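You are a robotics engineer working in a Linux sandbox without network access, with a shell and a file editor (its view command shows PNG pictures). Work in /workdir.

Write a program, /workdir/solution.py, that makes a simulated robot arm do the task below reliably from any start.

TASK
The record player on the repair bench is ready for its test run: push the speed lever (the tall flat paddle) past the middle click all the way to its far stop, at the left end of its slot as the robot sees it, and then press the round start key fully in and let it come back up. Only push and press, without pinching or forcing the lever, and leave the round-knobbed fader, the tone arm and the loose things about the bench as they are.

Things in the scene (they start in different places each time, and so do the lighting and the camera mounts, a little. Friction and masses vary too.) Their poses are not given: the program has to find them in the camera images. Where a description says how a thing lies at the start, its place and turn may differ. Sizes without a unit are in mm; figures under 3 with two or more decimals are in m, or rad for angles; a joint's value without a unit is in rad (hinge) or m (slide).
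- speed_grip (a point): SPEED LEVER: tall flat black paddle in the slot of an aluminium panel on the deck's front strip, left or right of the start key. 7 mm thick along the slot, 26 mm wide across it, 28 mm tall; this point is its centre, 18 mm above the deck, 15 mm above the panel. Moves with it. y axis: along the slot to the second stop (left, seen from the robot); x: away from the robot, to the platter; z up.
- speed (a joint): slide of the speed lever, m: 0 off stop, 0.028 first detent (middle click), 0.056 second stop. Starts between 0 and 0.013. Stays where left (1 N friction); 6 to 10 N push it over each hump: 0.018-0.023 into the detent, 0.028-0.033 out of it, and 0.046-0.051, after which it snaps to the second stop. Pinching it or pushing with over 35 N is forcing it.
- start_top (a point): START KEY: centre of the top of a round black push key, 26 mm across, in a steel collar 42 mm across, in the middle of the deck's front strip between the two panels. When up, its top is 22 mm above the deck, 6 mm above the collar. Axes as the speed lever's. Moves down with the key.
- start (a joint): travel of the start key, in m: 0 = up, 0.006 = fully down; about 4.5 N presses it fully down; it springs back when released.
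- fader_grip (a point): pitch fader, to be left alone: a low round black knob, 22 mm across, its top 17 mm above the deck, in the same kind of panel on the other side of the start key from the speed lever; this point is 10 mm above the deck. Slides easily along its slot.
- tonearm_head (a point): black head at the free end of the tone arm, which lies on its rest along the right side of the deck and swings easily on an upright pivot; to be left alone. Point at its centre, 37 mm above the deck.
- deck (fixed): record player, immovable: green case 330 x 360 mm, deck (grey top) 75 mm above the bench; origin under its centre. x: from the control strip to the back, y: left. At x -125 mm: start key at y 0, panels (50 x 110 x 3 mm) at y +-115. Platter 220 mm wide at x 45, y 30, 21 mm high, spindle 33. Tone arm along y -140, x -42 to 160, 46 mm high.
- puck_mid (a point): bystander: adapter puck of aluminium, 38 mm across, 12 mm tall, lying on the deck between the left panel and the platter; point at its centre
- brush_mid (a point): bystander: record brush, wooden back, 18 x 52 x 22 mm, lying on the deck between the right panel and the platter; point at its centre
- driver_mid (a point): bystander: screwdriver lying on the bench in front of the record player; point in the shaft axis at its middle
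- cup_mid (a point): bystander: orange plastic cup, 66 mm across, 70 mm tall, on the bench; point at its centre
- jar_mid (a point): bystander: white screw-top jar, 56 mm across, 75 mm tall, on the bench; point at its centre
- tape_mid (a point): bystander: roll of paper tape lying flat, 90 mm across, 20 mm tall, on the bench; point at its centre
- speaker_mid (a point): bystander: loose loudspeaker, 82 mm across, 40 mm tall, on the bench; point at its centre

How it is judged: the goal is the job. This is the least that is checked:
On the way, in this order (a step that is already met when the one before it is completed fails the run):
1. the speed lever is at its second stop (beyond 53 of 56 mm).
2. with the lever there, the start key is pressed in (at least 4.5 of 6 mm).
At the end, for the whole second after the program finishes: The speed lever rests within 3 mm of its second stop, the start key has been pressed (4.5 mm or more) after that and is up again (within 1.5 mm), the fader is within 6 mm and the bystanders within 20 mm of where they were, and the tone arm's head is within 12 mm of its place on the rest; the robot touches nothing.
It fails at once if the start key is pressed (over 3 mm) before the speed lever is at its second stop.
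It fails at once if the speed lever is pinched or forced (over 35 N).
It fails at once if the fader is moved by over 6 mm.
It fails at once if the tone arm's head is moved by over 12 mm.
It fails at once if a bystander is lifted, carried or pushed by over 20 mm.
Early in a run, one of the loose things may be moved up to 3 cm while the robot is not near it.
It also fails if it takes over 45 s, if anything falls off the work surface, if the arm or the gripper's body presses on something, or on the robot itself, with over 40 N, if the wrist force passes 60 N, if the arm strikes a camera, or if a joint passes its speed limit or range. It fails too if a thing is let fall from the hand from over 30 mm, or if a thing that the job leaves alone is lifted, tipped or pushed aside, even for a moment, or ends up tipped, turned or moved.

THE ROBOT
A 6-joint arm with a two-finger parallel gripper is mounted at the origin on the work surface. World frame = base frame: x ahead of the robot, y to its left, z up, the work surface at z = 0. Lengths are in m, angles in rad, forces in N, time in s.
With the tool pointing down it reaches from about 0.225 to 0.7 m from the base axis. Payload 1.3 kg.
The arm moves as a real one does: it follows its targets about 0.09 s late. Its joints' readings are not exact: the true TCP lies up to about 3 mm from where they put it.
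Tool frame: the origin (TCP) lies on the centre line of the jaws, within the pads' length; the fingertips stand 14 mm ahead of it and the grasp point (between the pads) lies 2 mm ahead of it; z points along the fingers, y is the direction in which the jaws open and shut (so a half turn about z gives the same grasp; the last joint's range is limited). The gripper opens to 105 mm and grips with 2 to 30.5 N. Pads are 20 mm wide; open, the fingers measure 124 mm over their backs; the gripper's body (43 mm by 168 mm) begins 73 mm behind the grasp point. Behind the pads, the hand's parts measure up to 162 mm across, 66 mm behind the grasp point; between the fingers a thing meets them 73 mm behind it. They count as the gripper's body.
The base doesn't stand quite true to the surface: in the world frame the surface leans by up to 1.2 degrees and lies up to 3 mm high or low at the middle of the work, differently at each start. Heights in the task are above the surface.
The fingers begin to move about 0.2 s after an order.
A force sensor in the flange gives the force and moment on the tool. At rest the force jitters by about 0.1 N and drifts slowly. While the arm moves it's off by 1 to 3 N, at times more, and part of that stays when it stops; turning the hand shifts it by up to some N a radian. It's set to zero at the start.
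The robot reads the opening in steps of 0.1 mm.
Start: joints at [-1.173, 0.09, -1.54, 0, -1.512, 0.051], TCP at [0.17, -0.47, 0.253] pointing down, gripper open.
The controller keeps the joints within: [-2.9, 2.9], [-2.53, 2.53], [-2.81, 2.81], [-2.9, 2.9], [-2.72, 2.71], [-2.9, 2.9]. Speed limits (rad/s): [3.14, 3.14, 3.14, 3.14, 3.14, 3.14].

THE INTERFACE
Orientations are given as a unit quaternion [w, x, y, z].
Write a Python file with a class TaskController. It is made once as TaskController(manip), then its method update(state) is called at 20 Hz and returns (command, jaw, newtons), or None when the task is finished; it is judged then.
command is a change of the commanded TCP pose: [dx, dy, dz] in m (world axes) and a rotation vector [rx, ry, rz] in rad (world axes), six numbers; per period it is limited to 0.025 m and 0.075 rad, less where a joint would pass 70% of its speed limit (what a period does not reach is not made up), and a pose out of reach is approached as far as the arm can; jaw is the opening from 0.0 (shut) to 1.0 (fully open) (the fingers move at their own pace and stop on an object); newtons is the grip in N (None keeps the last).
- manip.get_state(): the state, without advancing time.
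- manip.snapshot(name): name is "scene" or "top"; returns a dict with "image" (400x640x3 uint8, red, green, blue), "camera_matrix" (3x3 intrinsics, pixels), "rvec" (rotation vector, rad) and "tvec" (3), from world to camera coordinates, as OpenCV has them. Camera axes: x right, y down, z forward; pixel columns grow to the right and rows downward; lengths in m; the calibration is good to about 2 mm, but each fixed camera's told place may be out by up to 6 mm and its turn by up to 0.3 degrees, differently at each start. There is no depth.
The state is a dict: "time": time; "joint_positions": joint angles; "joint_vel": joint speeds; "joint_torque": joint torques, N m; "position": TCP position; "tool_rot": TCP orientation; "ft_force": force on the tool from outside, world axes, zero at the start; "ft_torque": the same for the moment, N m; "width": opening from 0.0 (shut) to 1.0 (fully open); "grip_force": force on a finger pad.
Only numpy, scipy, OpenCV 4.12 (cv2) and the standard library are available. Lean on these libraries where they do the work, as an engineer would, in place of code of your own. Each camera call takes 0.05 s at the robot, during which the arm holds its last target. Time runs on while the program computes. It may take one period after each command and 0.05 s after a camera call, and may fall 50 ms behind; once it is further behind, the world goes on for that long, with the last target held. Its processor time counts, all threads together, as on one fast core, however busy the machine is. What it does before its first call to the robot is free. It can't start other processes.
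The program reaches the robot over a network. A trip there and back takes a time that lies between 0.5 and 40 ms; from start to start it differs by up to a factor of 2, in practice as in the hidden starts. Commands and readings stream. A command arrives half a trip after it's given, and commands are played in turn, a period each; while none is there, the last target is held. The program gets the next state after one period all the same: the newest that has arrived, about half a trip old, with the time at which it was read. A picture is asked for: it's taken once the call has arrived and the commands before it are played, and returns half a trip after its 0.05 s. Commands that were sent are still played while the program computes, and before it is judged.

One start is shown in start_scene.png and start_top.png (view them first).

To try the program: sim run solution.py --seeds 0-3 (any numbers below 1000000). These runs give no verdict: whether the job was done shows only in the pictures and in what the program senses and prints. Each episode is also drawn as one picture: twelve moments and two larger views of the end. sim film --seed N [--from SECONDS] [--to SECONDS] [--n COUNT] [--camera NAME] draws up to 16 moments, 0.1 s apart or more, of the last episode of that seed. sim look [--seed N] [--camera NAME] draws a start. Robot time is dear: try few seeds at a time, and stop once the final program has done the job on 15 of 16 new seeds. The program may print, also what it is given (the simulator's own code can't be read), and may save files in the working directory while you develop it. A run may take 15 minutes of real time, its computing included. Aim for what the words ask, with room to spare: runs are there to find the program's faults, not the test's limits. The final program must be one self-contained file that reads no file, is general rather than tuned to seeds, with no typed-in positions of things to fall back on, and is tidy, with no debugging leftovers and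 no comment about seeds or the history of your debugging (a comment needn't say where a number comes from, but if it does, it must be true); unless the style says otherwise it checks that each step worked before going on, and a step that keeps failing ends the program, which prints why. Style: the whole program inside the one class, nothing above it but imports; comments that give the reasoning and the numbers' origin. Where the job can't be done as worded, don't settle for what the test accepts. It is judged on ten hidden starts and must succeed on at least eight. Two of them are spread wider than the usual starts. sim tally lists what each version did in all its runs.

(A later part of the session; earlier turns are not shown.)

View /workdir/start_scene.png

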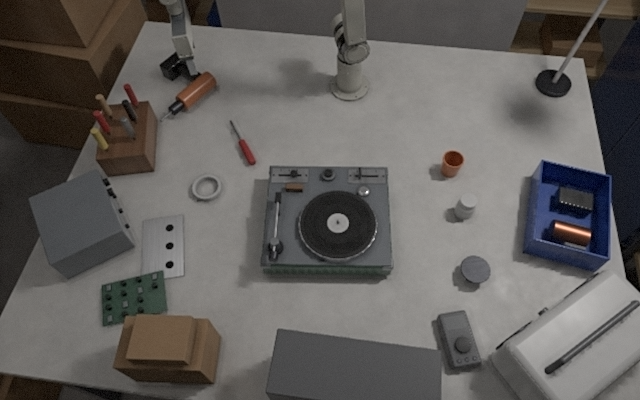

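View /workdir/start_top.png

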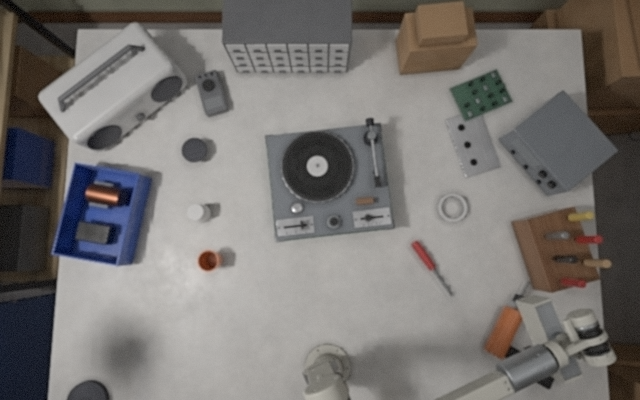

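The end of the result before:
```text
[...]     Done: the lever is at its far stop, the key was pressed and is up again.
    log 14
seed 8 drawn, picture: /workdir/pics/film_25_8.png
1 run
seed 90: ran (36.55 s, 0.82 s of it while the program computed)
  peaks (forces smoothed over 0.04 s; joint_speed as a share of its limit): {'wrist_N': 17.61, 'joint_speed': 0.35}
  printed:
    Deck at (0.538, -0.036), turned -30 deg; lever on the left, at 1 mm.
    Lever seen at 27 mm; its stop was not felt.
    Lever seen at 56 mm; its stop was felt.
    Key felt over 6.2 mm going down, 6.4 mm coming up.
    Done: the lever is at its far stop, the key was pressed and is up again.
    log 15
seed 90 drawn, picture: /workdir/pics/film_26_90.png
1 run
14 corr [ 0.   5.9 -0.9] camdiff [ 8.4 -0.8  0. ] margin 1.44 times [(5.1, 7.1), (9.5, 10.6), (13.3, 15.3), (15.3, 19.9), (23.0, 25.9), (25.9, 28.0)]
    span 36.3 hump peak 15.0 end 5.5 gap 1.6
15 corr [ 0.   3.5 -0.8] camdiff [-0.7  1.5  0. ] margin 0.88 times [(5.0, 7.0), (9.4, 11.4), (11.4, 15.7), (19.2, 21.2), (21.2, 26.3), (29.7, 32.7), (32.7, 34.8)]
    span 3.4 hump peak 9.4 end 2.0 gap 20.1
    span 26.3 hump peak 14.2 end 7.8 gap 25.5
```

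```bash
cd /workdir; sed -n 1,250p solution.py; awk 'length>115' solution.py
```

```bash
cd /workdir; sim run solution.py --seeds 1000-1003
```

```text
import cv2
import numpy as np
from scipy.ndimage import median_filter
from scipy.optimize import minimize
from scipy.spatial.transform import Rotation


class TaskController:
    """Push the speed lever to its far stop, then press the start key.

    The cameras find the deck and tell the lever from the fader. Their mounts
    and the bench's height are each some mm off, so touch supplies the rest:
    the panel gives the height, the lever's stop the place along the strip.
    The jaws stay shut and one finger's back does the pushing, so nothing can
    be pinched.

    Units are m, rad, s and N. Unless said otherwise, places are in the deck's
    frame (x to the back, y to the left) with z = 0 on the deck's top, and the
    robot's place is that of its fingertips.
    """

    # Sizes from the task's description.
    PERIOD = 0.05
    TIP_AHEAD = 0.014                # fingertips beyond the TCP
    FINGER = 0.0095                  # (124 mm over the backs - 105 mm opening) / 2
    DECK_HEIGHT = 0.075
    PLATTER = (0.045, 0.030, 0.021)  # centre of its top
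    STRIP_X = -0.125
    PANEL_Y, PANEL_TOP = 0.115, 0.003
    KEY_RADIUS, KEY_TOP, KEY_TRAVEL = 0.013, 0.022, 0.006
    PADDLE_HALF = (0.013, 0.0035)    # across and along the slot
    PADDLE_Z = (0.004, 0.032)
    KNOB_RADIUS, KNOB_Z = 0.011, (0.003, 0.017)
    STROKE = 0.056
    HUMPS = (0.0205, 0.0305, 0.0485)  # their crests; past the last, the lever snaps to its stop

    # Sizes read off rectified pictures.
    LABEL_RADIUS = 0.033             # pale label in the middle of the black record
    SLOT_HALF = (0.0028, 0.034)      # the slot is centred in its panel

    CELL = 0.001                     # grid of the rectified patches
    BLUR = 0.002                     # the pictures' blur; a pixel spans about 3 mm
    # The slanting camera is further away and mistakes height for distance.
    CAMERA_WEIGHTS = {"top": 0.6, "scene": 0.4}

    HOVER = 0.065                    # over the tone arm (46 mm) despite height errors
    # An upright finger, being tapered, would bear on the paddle's top edge;
    # leaning, it pushes low on the paddle's face with its tip.
    LEAN = 0.3
    PUSH_Z = 0.011                   # the leaning tip's low corner clears the panel by 5 mm
    TRIES = 3

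    def __init__(self, manip):
        self.manip = manip
        self.state = None
        self.target = None           # commanded TCP position, world frame
        self.rotation = None         # commanded tool orientation
        self.origin = None           # the middle of the deck's top, world frame
        self.axes = None             # columns: the deck's axes in the world
        self.poses = {}              # the deck's (x, y, yaw) as each camera has it
        self.panel_y = None          # centre of the lever's panel
        self.script = self._run()

    def update(self, state):
        self.state = state
        return next(self.script, None)

    # ---------------------------------------------------------------- the job

    def _run(self):
        self.target, self.rotation = self._measured_pose()
        try:
            slide = self._survey()
            yield from self._find_height()
            yield from self._set_lever(slide)
            yield from self._work_key()
            print("Done: the lever is at its far stop, the key was pressed and is up again.")
        except RuntimeError as error:
            print(f"Giving up: {error}.")
            if self.origin is not None:
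                yield from self._glide(self.target + [0, 0, self.HOVER], self.rotation)

    def _find_height(self):
        """Touch the lever's panel, on its empty left half, to learn its true height."""
        spot = [self.STRIP_X, self.panel_y + 0.022]
        yield from self._move([*spot, self.HOVER])
        # Bench height (3 mm), its lean (5 mm) and the arm (3 mm) sum to 11 mm at worst.
        doubt = 0.015
        yield from self._move([*spot, self.PANEL_TOP + doubt])
        if not (yield from self._touch_down(2 * doubt, 0.012)):
            raise RuntimeError("the lever's panel is not where the cameras put it")
        self.origin[2] += self._tip()[2] - self.PANEL_TOP
        yield from self._rise()

    def _set_lever(self, slide):
        """Push the lever home; the key must wait until it is seen there."""
        for attempt in range(self.TRIES):
            # The gap covers the cameras' error, and grows in case the finger met the paddle's top.
            felt = yield from self._push_lever(slide, gap=0.016 + 0.005 * attempt)
            # Drawn back toward the base, the hand hides neither panel from the scene camera.
            yield from self._move([self.STRIP_X - 0.03, 0.0, self.HOVER])
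            slide = self._fit_slider({"scene": self._picture("scene")}, self.panel_y, self._paddle())[1]
            print(f"Lever seen at {slide * 1000:.0f} mm; its stop was {'felt' if felt else 'not felt'}.")
            # The lever can't rest between 46 and 56 mm, and the picture is good to
            # about 2 mm. It gets a little more leeway where touch bears it out.
            if slide > (0.0495 if felt else 0.0515):
                return
        raise RuntimeError("the lever does not reach its far stop")

    def _push_lever(self, slide, gap):
        """Go down to the right of the paddle and push it left; return whether its stop was felt."""
        off_stop = self.panel_y - self.STROKE / 2 - self.PADDLE_HALF[1] - self.FINGER
        far_stop = off_stop + self.STROKE
        start = off_stop + slide - gap
        above = self.PADDLE_Z[1] + 0.010
        yield from self._move([self.STRIP_X, start, self.HOVER], self.LEAN)
        yield from self._move([self.STRIP_X, start, above], self.LEAN)
        if (yield from self._touch_down(above - self.PUSH_Z, 0.02)):
            yield from self._rise(self.LEAN)
            return False

        # A hump can take 20 N at the wrist, so it is told from the stop by place. The
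        # first hump ahead passes 5 N some 1.5 mm before its crest, which ties the
        # finger's travel to the slide; beyond 53 mm, only the stop is left to resist.
        first_resistance = min([crest for crest in self.HUMPS if crest > slide], default=self.HUMPS[-1]) - 0.0015

        def at_stop(trace):
            resisted = trace[trace[:, 1] > 5.0, 0]
            return trace[-1, 1] > 5.0 and first_resistance + resisted[-1] - resisted[0] > 0.053

        # The 20 mm extra allow for the cameras' error and the arm's give. 26 N ends the
        # push in any case: the arm's lag adds about 3 N, and 35 N would be forcing.
        trace = yield from self._probe([0, 1, 0], far_stop + 0.02 - start, 0.012,
                                       lambda trace: at_stop(trace) or trace[-1, 2] > 26.0)
        felt = at_stop(trace)
        if felt:
            self.origin += self.axes[:, 1] * (self._tip()[1] - far_stop)
        # Let go before rising, or the finger would drag on the paddle.
        yield from self._move(self._tip() - [0, 0.006, 0], self.LEAN)
        yield from self._rise(self.LEAN)
        return felt

    def _work_key(self):
        """Press the key to the bottom and feel it follow the finger back up."""
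        # Only x still rests on the cameras alone, so further tries shift that.
        for shift in (0.0, -0.008, 0.008):
            spot = [self.STRIP_X + shift, 0.0]
            # The bench's lean adds up to 3 mm between the panel and the key.
            above = 0.009
            yield from self._move([*spot, self.HOVER])
            yield from self._move([*spot, self.KEY_TOP + above])
            # The spring takes 4.5 N, so 8 N means that the key has bottomed.
            down = yield from self._probe([0, 0, -1], 2 * above + self.KEY_TRAVEL, 0.007,
                                          lambda trace: trace[-1, 1] > 8.0)
            up = yield from self._probe([0, 0, 1], 0.016, 0.01, lambda trace: False)
            yield from self._rise()

            # Down or up, the key's travel is the stretch over which its spring is felt,
            # counted from the bottom against the force read while clear of the key.
            pressed = self._sprung_length(down[::-1], zero=np.median(down[:10, 1]))
            returned = self._sprung_length(-up, zero=-np.median(up[-5:, 1]))
            print(f"Key felt over {pressed * 1000:.1f} mm going down, {returned * 1000:.1f} mm coming up.")
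            if down[-1, 1] > 8.0 and min(pressed, returned) > 0.0045:
                return
        raise RuntimeError("the start key does not go fully down and come up again")

    @staticmethod
    def _sprung_length(trace, zero):
        """Distance from a trace's first sample to where its force has died away."""
        # 0.7 N lies between the sensor's jitter and the spring's preload (about 1.1 N).
        free = median_filter(trace[:, 1], 3) - zero < 0.7
        return abs(trace[np.argmax(free), 0] - trace[0, 0])

    # ----------------------------------------------------------------- motion

    def _measured_pose(self):
        return np.array(self.state["position"]), Rotation.from_quat(self.state["tool_rot"], scalar_first=True)

    def _tip(self):
        position, rotation = self._measured_pose()
        return (position + rotation.apply([0, 0, self.TIP_AHEAD]) - self.origin) @ self.axes

    def _command(self, shift=(0, 0, 0), turn=(0, 0, 0)):
        """One period's order. The jaws are held firmly shut throughout."""
        self.target = self.target + shift
        self.rotation = Rotation.from_rotvec(turn) * self.rotation
        return np.r_[shift, turn].astype(float), 0.0, 20.0

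    def _rest(self):
        """Stand until the arm has caught up; return the mean of the last few forces."""
        forces = []
        for _ in range(9):
            yield self._command()
            forces.append(self.state["ft_force"])
        return np.mean(forces[-4:], axis=0)

    def _glide(self, position, rotation):
        """Take the commanded TCP pose (world frame) straight to another, with a smooth start and end."""
        shift = position - self.target
        turn = (rotation * self.rotation.inv()).as_rotvec()
        # A half cosine peaks at pi / 2 times its mean rate: here at 0.35 m/s or 1 rad/s.
        duration = max(0.4, np.pi / 2 * max(np.linalg.norm(shift) / 0.35, np.linalg.norm(turn)))
        phase = np.linspace(0, np.pi, int(np.ceil(duration / self.PERIOD)) + 1)
        for share in -np.diff(np.cos(phase)) / 2:
            yield self._command(share * shift, share * turn)

    def _move(self, place, lean=0.0):
        """Move through free space, and see that the fingertips arrive.

        The tool points down, its jaws along the slot; a lean sets the tips ahead to the left.
        """
        rotation = Rotation.from_matrix(self.axes) * Rotation.from_euler("x", np.pi + lean)
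        position = self.origin + self.axes @ place - rotation.apply([0, 0, self.TIP_AHEAD])
        for _ in range(self.TRIES):
            yield from self._glide(position, rotation)
            for _ in range(20):
                now, turned = self._measured_pose()
                if np.linalg.norm(position - now) < 0.002 and (rotation * turned.inv()).magnitude() < 0.02:
                    return
                yield self._command()
            # The controller drops what a period can't reach, so count afresh.
            self.target, self.rotation = self._measured_pose()
        raise RuntimeError("the arm can't reach the controls")

    def _rise(self, lean=0.0):
        yield from self._move([*self._tip()[:2], self.HOVER], lean)

    def _probe(self, direction, distance, speed, enough):
        """Creep along a direction until enough(trace); return the trace.

        Its rows are (place along the direction, force against the motion, force
        in all). The sensor's zero wanders as the arm moves, so it is taken afresh.
        """
        heading = self.axes @ direction
        zero = yield from self._rest()
        trace = np.empty((0, 3))
        for _ in range(round(distance / speed / self.PERIOD)):
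            yield self._command(heading * speed * self.PERIOD)
            force = self.state["ft_force"] - zero
            trace = np.vstack([trace, [self._tip() @ direction, -force @ heading, np.linalg.norm(force)]])
            if enough(trace):
                break
        return trace

    def _touch_down(self, distance, speed):
        """Go down by at most distance; return whether something was met."""
        contact = 3.0  # ten times the jitter of a creeping arm
        trace = yield from self._probe([0, 0, -1], distance, speed, lambda trace: trace[-1, 1] > contact)
        return trace[-1, 1] > contact
```

```text
seed 1000: ran (30.92 s, 0.92 s of it while the program computed)
  peaks (forces smoothed over 0.04 s; joint_speed as a share of its limit): {'wrist_N': 19.78, 'joint_speed': 0.33}
  printed:
    Deck at (0.667, 0.075), turned 17 deg; lever on the right, at 0 mm.
    Lever seen at 56 mm; its stop was felt.
    Key felt over 6.1 mm going down, 6.3 mm coming up.
    Done: the lever is at its far stop, the key was pressed and is up again.
seed 1001: ran (26.22 s, 0.9 s of it while the program computed)
  peaks (forces smoothed over 0.04 s; joint_speed as a share of its limit): {'wrist_N': 18.05, 'joint_speed': 0.37}
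  printed:
    Deck at (0.626, -0.060), turned -4 deg; lever on the right, at 12 mm.
    Lever seen at 56 mm; its stop was felt.
    Key felt over 6.4 mm going down, 6.5 mm coming up.
    Done: the lever is at its far stop, the key was pressed and is up again.
seed 1002: ran (28.53 s, 0.9 s of it while the program computed)
  peaks (forces smoothed over 0.04 s; joint_speed as a share of its limit): {'wrist_N': 17.38, 'joint_speed': 0.38}
  printed:
    Deck at (0.613, -0.063), turned -2 deg; lever on the left, at 6 mm.
    Lever seen at 56 mm; its stop was felt.
    Key felt over 6.5 mm going down, 6.3 mm coming up.
    Done: the lever is at its far stop, the key was pressed and is up again.
seed 1003: ran (27.67 s, 0.9 s of it while the program computed)
  peaks (forces smoothed over 0.04 s; joint_speed as a share of its limit): {'wrist_N': 20.05, 'joint_speed': 0.37}
  printed:
    Deck at (0.555, -0.109), turned 6 deg; lever on the right, at 3 mm.
    Lever seen at 55 mm; its stop was felt.
    Key felt over 6.3 mm going down, 6.3 mm coming up.
    Done: the lever is at its far stop, the key was pressed and is up again.
seed 1000 drawn, picture: /workdir/pics/film_30_1000.png
seed 1001 drawn, picture: /workdir/pics/film_30_1001.png
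seed 1002 drawn, picture: /workdir/pics/film_30_1002.png
seed 1003 drawn, picture: /workdir/pics/film_30_1003.png
4 run
```

View /workdir/pics/film_30_1003.png

```bash
cd /workdir; sim tally
```

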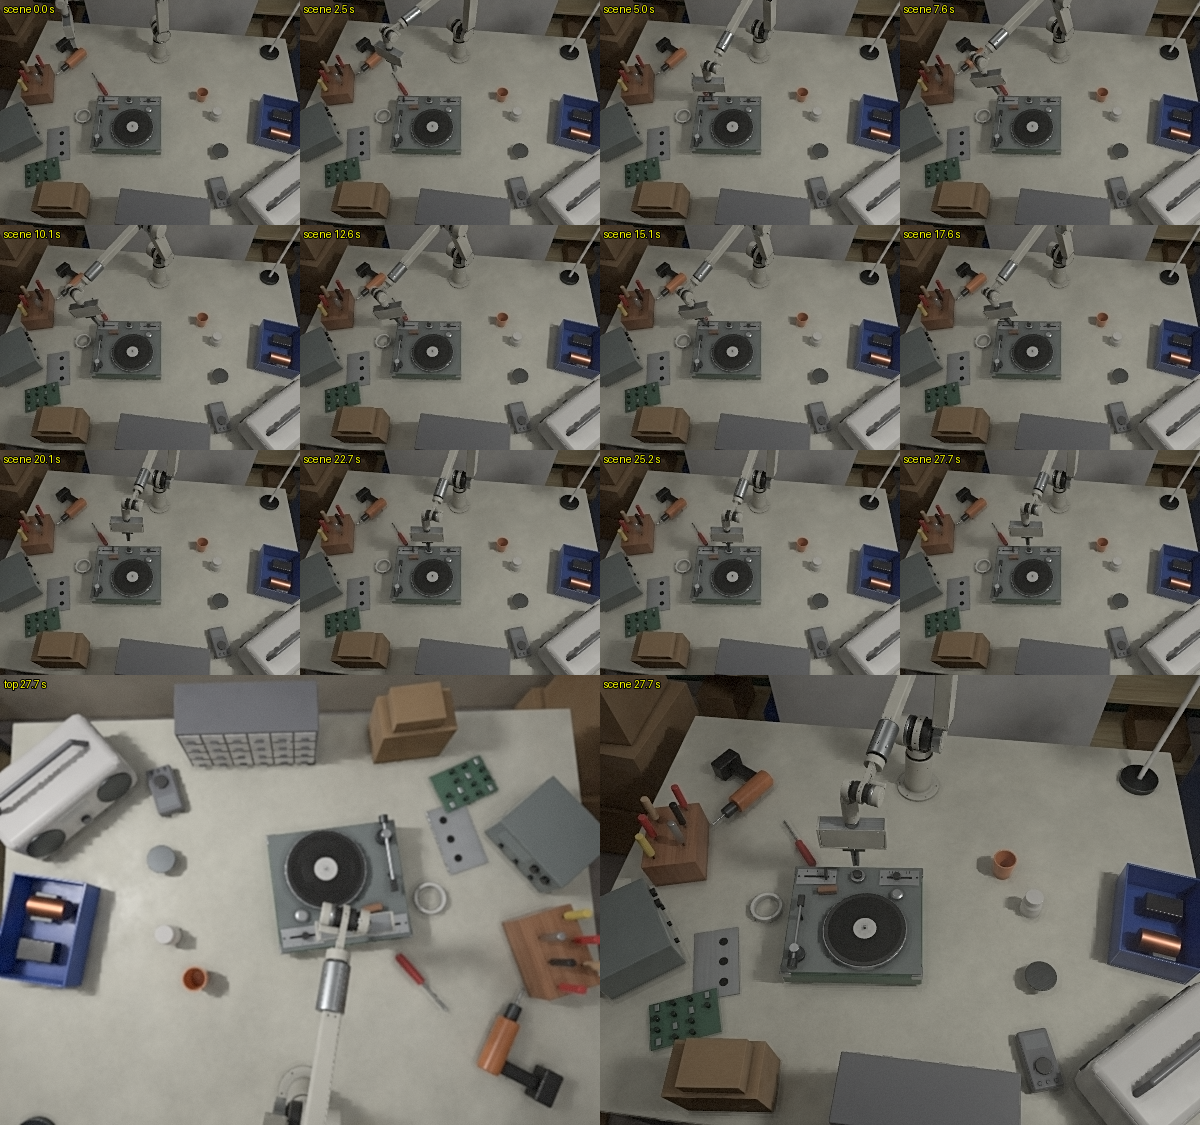

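```text
versions 1-1: 2 runs
version 2, dev/grab.py: 8 runs, on seeds 3,6,8,11-12,17-18,21; peak wrist force 0 N, highest fall 0 mm, largest shift of a thing to be left alone 0 mm
version 3, dev/exp1.py: 1 runs, on seeds 1; peak wrist force 17 N, highest fall 0 mm, largest shift of a thing to be left alone 0 mm
version 4, dev/logged.py: 3 runs, on seeds 2-4; peak wrist force 21 N, highest fall 0 mm, largest shift of a thing to be left alone 0 mm
version 5, dev/exp2.py: 1 runs, on seeds 2; peak wrist force 13 N, highest fall 0 mm, largest shift of a thing to be left alone 0 mm
version 6, dev/logged.py: 5 runs, on seeds 84,90,97,114,118; peak wrist force 22 N, highest fall 0 mm, largest shift of a thing to be left alone 0 mm
version 7, dev/exp3.py: 1 runs, on seeds 84; peak wrist force 19 N, highest fall 0 mm, largest shift of a thing to be left alone 0 mm
version 8, dev/exp4.py: 1 runs, on seeds 84; peak wrist force 19 N, highest fall 0 mm, largest shift of a thing to be left alone 0 mm
version 9, dev/exp5.py: 1 runs, on seeds 8; peak wrist force 18 N, highest fall 0 mm, largest shift of a thing to be left alone 0 mm
version 10, dev/exp6.py: 1 runs, on seeds 90; peak wrist force 29 N, highest fall 0 mm, largest shift of a thing to be left alone 0 mm
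version 11, dev/exp5.py: 1 runs, on seeds 8; peak wrist force 18 N, highest fall 0 mm, largest shift of a thing to be left alone 0 mm
version 12, dev/exp6.py: 1 runs, on seeds 90; peak wrist force 18 N, highest fall 0 mm, largest shift of a thing to be left alone 0 mm
version 13, solution.py as it stands: 4 runs, on seeds 1000-1003; peak wrist force 20 N, highest fall 0 mm, largest shift of a thing to be left alone 0 mm
```

```bash
cd /workdir; sim run solution.py --seeds 1004-1009 | grep -v drawn
```

```text
seed 1004: ran (27.89 s, 0.88 s of it while the program computed)
  peaks (forces smoothed over 0.04 s; joint_speed as a share of its limit): {'wrist_N': 20.02, 'joint_speed': 0.36}
  printed:
    Deck at (0.645, -0.007), turned -3 deg; lever on the left, at 5 mm.
    Lever seen at 55 mm; its stop was felt.
    Key felt over 6.3 mm going down, 6.4 mm coming up.
    Done: the lever is at its far stop, the key was pressed and is up again.
seed 1005: ran (30.94 s, 0.88 s of it while the program computed)
  peaks (forces smoothed over 0.04 s; joint_speed as a share of its limit): {'wrist_N': 17.02, 'joint_speed': 0.36}
  printed:
    Deck at (0.634, -0.001), turned 19 deg; lever on the left, at 1 mm.
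    Lever seen at 55 mm; its stop was felt.
    Key felt over 7.5 mm going down, 6.4 mm coming up.
    Done: the lever is at its far stop, the key was pressed and is up again.
seed 1006: ran (29.05 s, 0.93 s of it while the program computed)
  peaks (forces smoothed over 0.04 s; joint_speed as a share of its limit): {'wrist_N': 15.93, 'joint_speed': 0.4}
  printed:
    Deck at (0.658, -0.031), turned -13 deg; lever on the right, at 0 mm.
    Lever seen at 56 mm; its stop was felt.
    Key felt over 6.3 mm going down, 6.4 mm coming up.
    Done: the lever is at its far stop, the key was pressed and is up again.
seed 1007: ran (30.44 s, 0.88 s of it while the program computed)
  peaks (forces smoothed over 0.04 s; joint_speed as a share of its limit): {'wrist_N': 22.58, 'joint_speed': 0.44}
  printed:
    Deck at (0.682, 0.075), turned -24 deg; lever on the left, at -2 mm.
    Lever seen at 53 mm; its stop was felt.
    Key felt over 6.4 mm going down, 6.7 mm coming up.
    Done: the lever is at its far stop, the key was pressed and is up again.
seed 1008: ran (26.61 s, 0.9 s of it while the program computed)
  peaks (forces smoothed over 0.04 s; joint_speed as a share of its limit): {'wrist_N': 16.45, 'joint_speed': 0.32}
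  printed:
    Deck at (0.638, -0.017), turned 23 deg; lever on the left, at 12 mm.
    Lever seen at 57 mm; its stop was felt.
    Key felt over 6.4 mm going down, 6.4 mm coming up.
    Done: the lever is at its far stop, the key was pressed and is up again.
seed 1009: ran (27.6 s, 0.9 s of it while the program computed)
  peaks (forces smoothed over 0.04 s; joint_speed as a share of its limit): {'wrist_N': 19.48, 'joint_speed': 0.34}
  printed:
    Deck at (0.663, -0.135), turned -11 deg; lever on the left, at 7 mm.
    Lever seen at 54 mm; its stop was felt.
    Key felt over 6.3 mm going down, 6.4 mm coming up.
    Done: the lever is at its far stop, the key was pressed and is up again.
6 run
```

```bash
cd /workdir; sim run solution.py --seeds 1010-1015 | grep -v drawn; sim tally | tail -1; python3 - <<'E'
import cv2,glob,numpy as np
ims=[]
for s in range(1000,1016):
    im=cv2.imread(sorted(glob.glob(f'/workdir/pics/film_*_{s}.png'))[-1])[675:,600:]
    c=cv2.resize(im[150:330,170:430],None,fx=1.85,fy=1.85,interpolation=cv2.INTER_CUBIC)
    ims.append(cv2.putText(np.clip(c*1.5,0,255).astype('u1'),str(s),(5,20),0,.7,(0,0,255),2))
cv2.imwrite('/workdir/pics/v.png',np.vstack([np.hstack(ims[i:i+4]) for i in range(0,16,4)]))
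E
```

View /workdir/pics/v.png

```text
seed 1010: ran (27.32 s, 0.98 s of it while the program computed)
  peaks (forces smoothed over 0.04 s; joint_speed as a share of its limit): {'wrist_N': 20.74, 'joint_speed': 0.37}
  printed:
    Deck at (0.589, 0.076), turned 2 deg; lever on the left, at 14 mm.
    Lever seen at 57 mm; its stop was felt.
    Key felt over 6.3 mm going down, 6.4 mm coming up.
    Done: the lever is at its far stop, the key was pressed and is up again.
seed 1011: ran (28.91 s, 0.95 s of it while the program computed)
  peaks (forces smoothed over 0.04 s; joint_speed as a share of its limit): {'wrist_N': 22.64, 'joint_speed': 0.43}
  printed:
    Deck at (0.690, 0.098), turned -22 deg; lever on the left, at 7 mm.
    Lever seen at 56 mm; its stop was felt.
    Key felt over 6.3 mm going down, 6.4 mm coming up.
    Done: the lever is at its far stop, the key was pressed and is up again.
seed 1012: ran (27.2 s, 0.92 s of it while the program computed)
  peaks (forces smoothed over 0.04 s; joint_speed as a share of its limit): {'wrist_N': 17.22, 'joint_speed': 0.35}
  printed:
    Deck at (0.650, -0.006), turned -3 deg; lever on the left, at 9 mm.
    Lever seen at 56 mm; its stop was felt.
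    Key felt over 6.3 mm going down, 6.4 mm coming up.
    Done: the lever is at its far stop, the key was pressed and is up again.
seed 1013: ran (26.65 s, 0.88 s of it while the program computed)
  peaks (forces smoothed over 0.04 s; joint_speed as a share of its limit): {'wrist_N': 17.69, 'joint_speed': 0.41}
  printed:
    Deck at (0.604, -0.147), turned -19 deg; lever on the right, at 10 mm.
    Lever seen at 56 mm; its stop was felt.
    Key felt over 6.5 mm going down, 6.3 mm coming up.
    Done: the lever is at its far stop, the key was pressed and is up again.
seed 1014: ran (27.88 s, 0.91 s of it while the program computed)
  peaks (forces smoothed over 0.04 s; joint_speed as a share of its limit): {'wrist_N': 19.98, 'joint_speed': 0.32}
  printed:
    Deck at (0.694, -0.029), turned -4 deg; lever on the left, at 12 mm.
    Lever seen at 56 mm; its stop was felt.
    Key felt over 6.7 mm going down, 6.3 mm coming up.
    Done: the lever is at its far stop, the key was pressed and is up again.
seed 1015: ran (27.79 s, 0.93 s of it while the program computed)
  peaks (forces smoothed over 0.04 s; joint_speed as a share of its limit): {'wrist_N': 17.6, 'joint_speed': 0.48}
  printed:
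    Deck at (0.533, 0.128), turned 6 deg; lever on the right, at 3 mm.
    Lever seen at 56 mm; its stop was felt.
    Key felt over 6.3 mm going down, 6.3 mm coming up.
    Done: the lever is at its far stop, the key was pressed and is up again.
6 run
version 13, solution.py as it stands: 16 runs, on seeds 1000-1015; peak wrist force 23 N, highest fall 0 mm, largest shift of a thing to be left alone 0 mm
```

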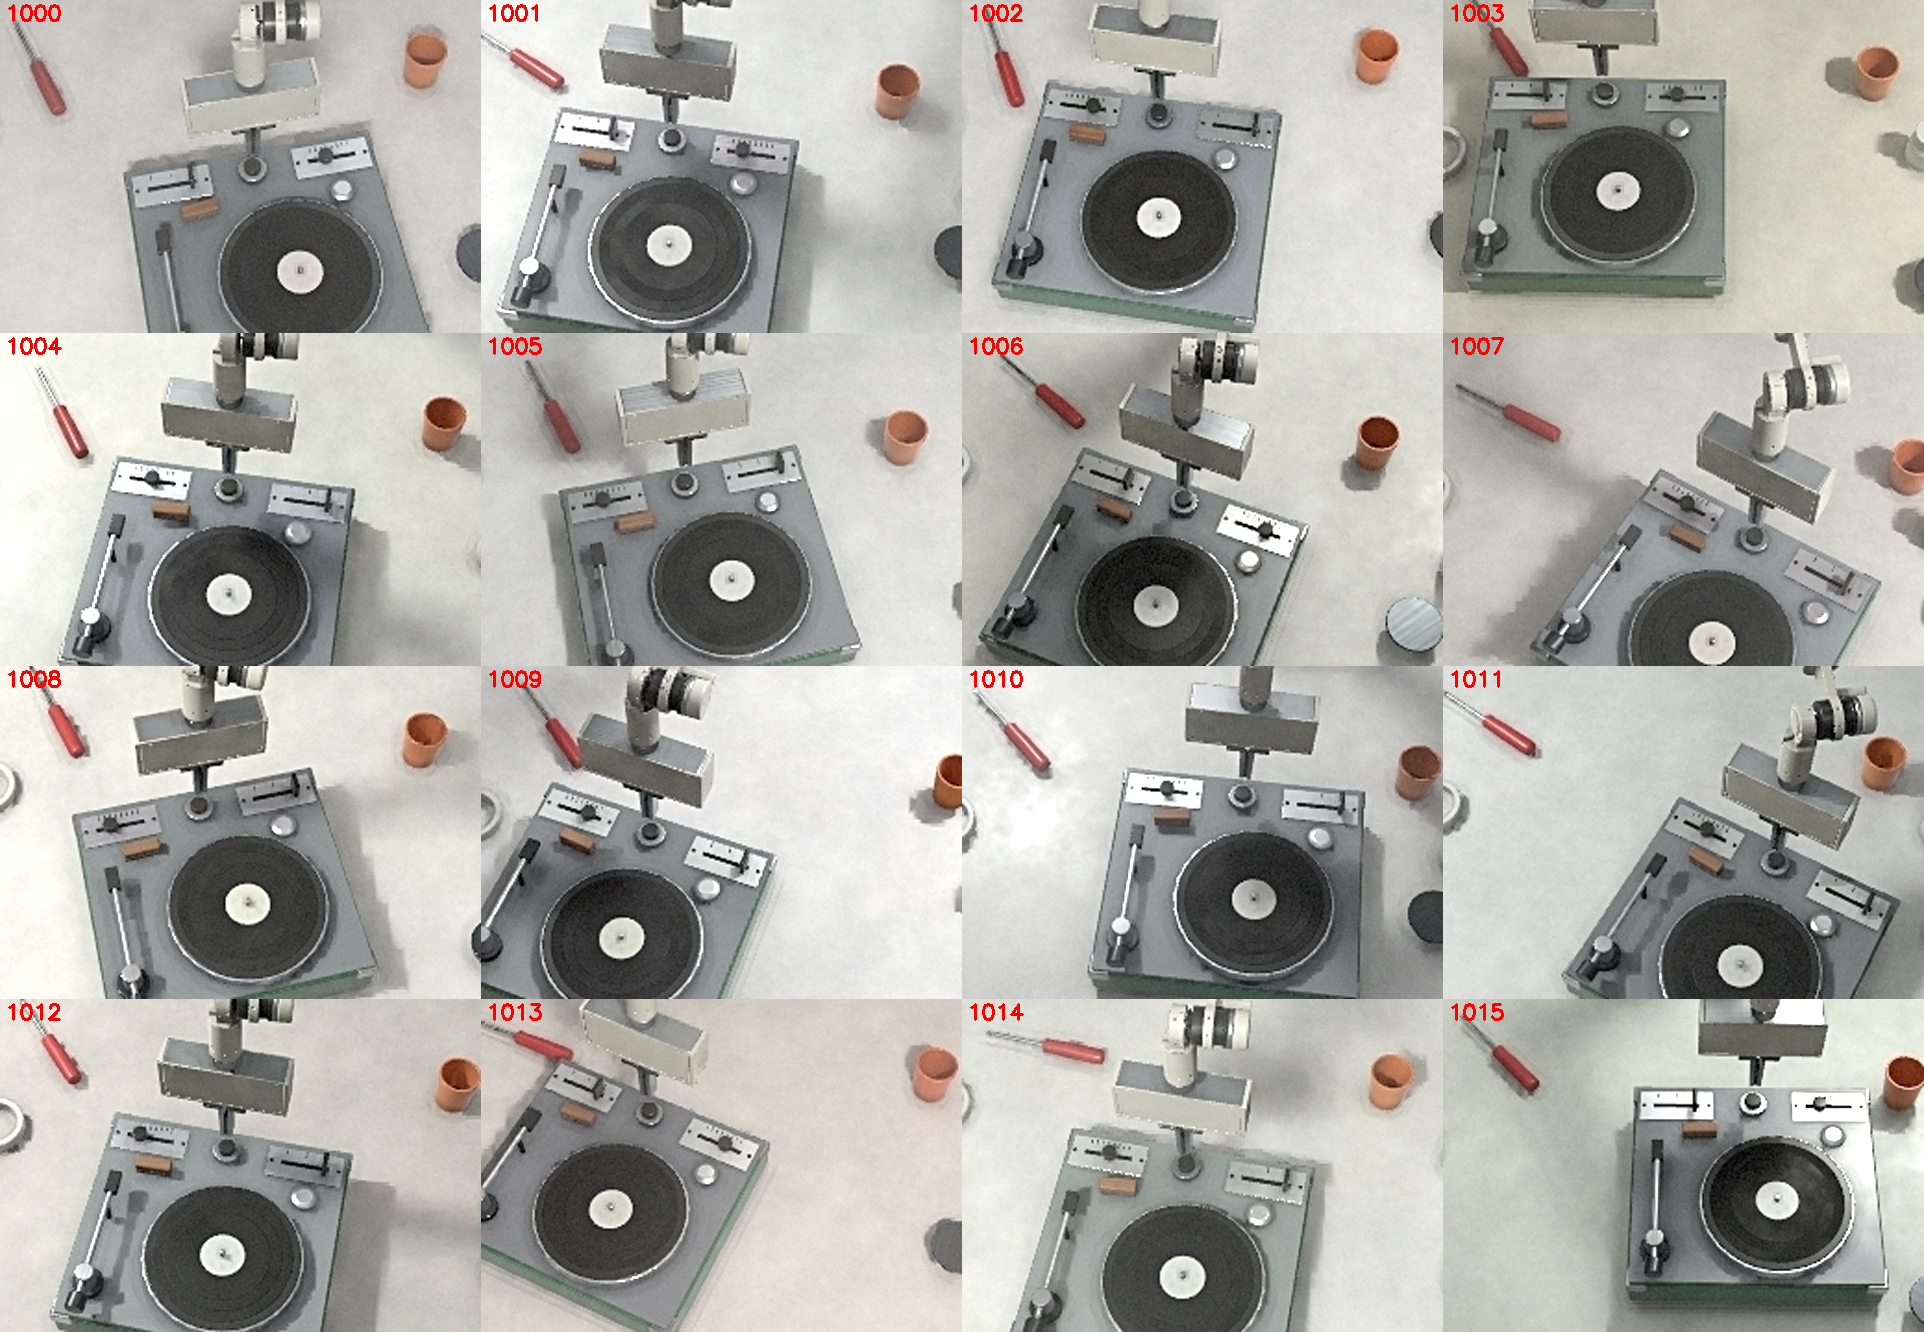

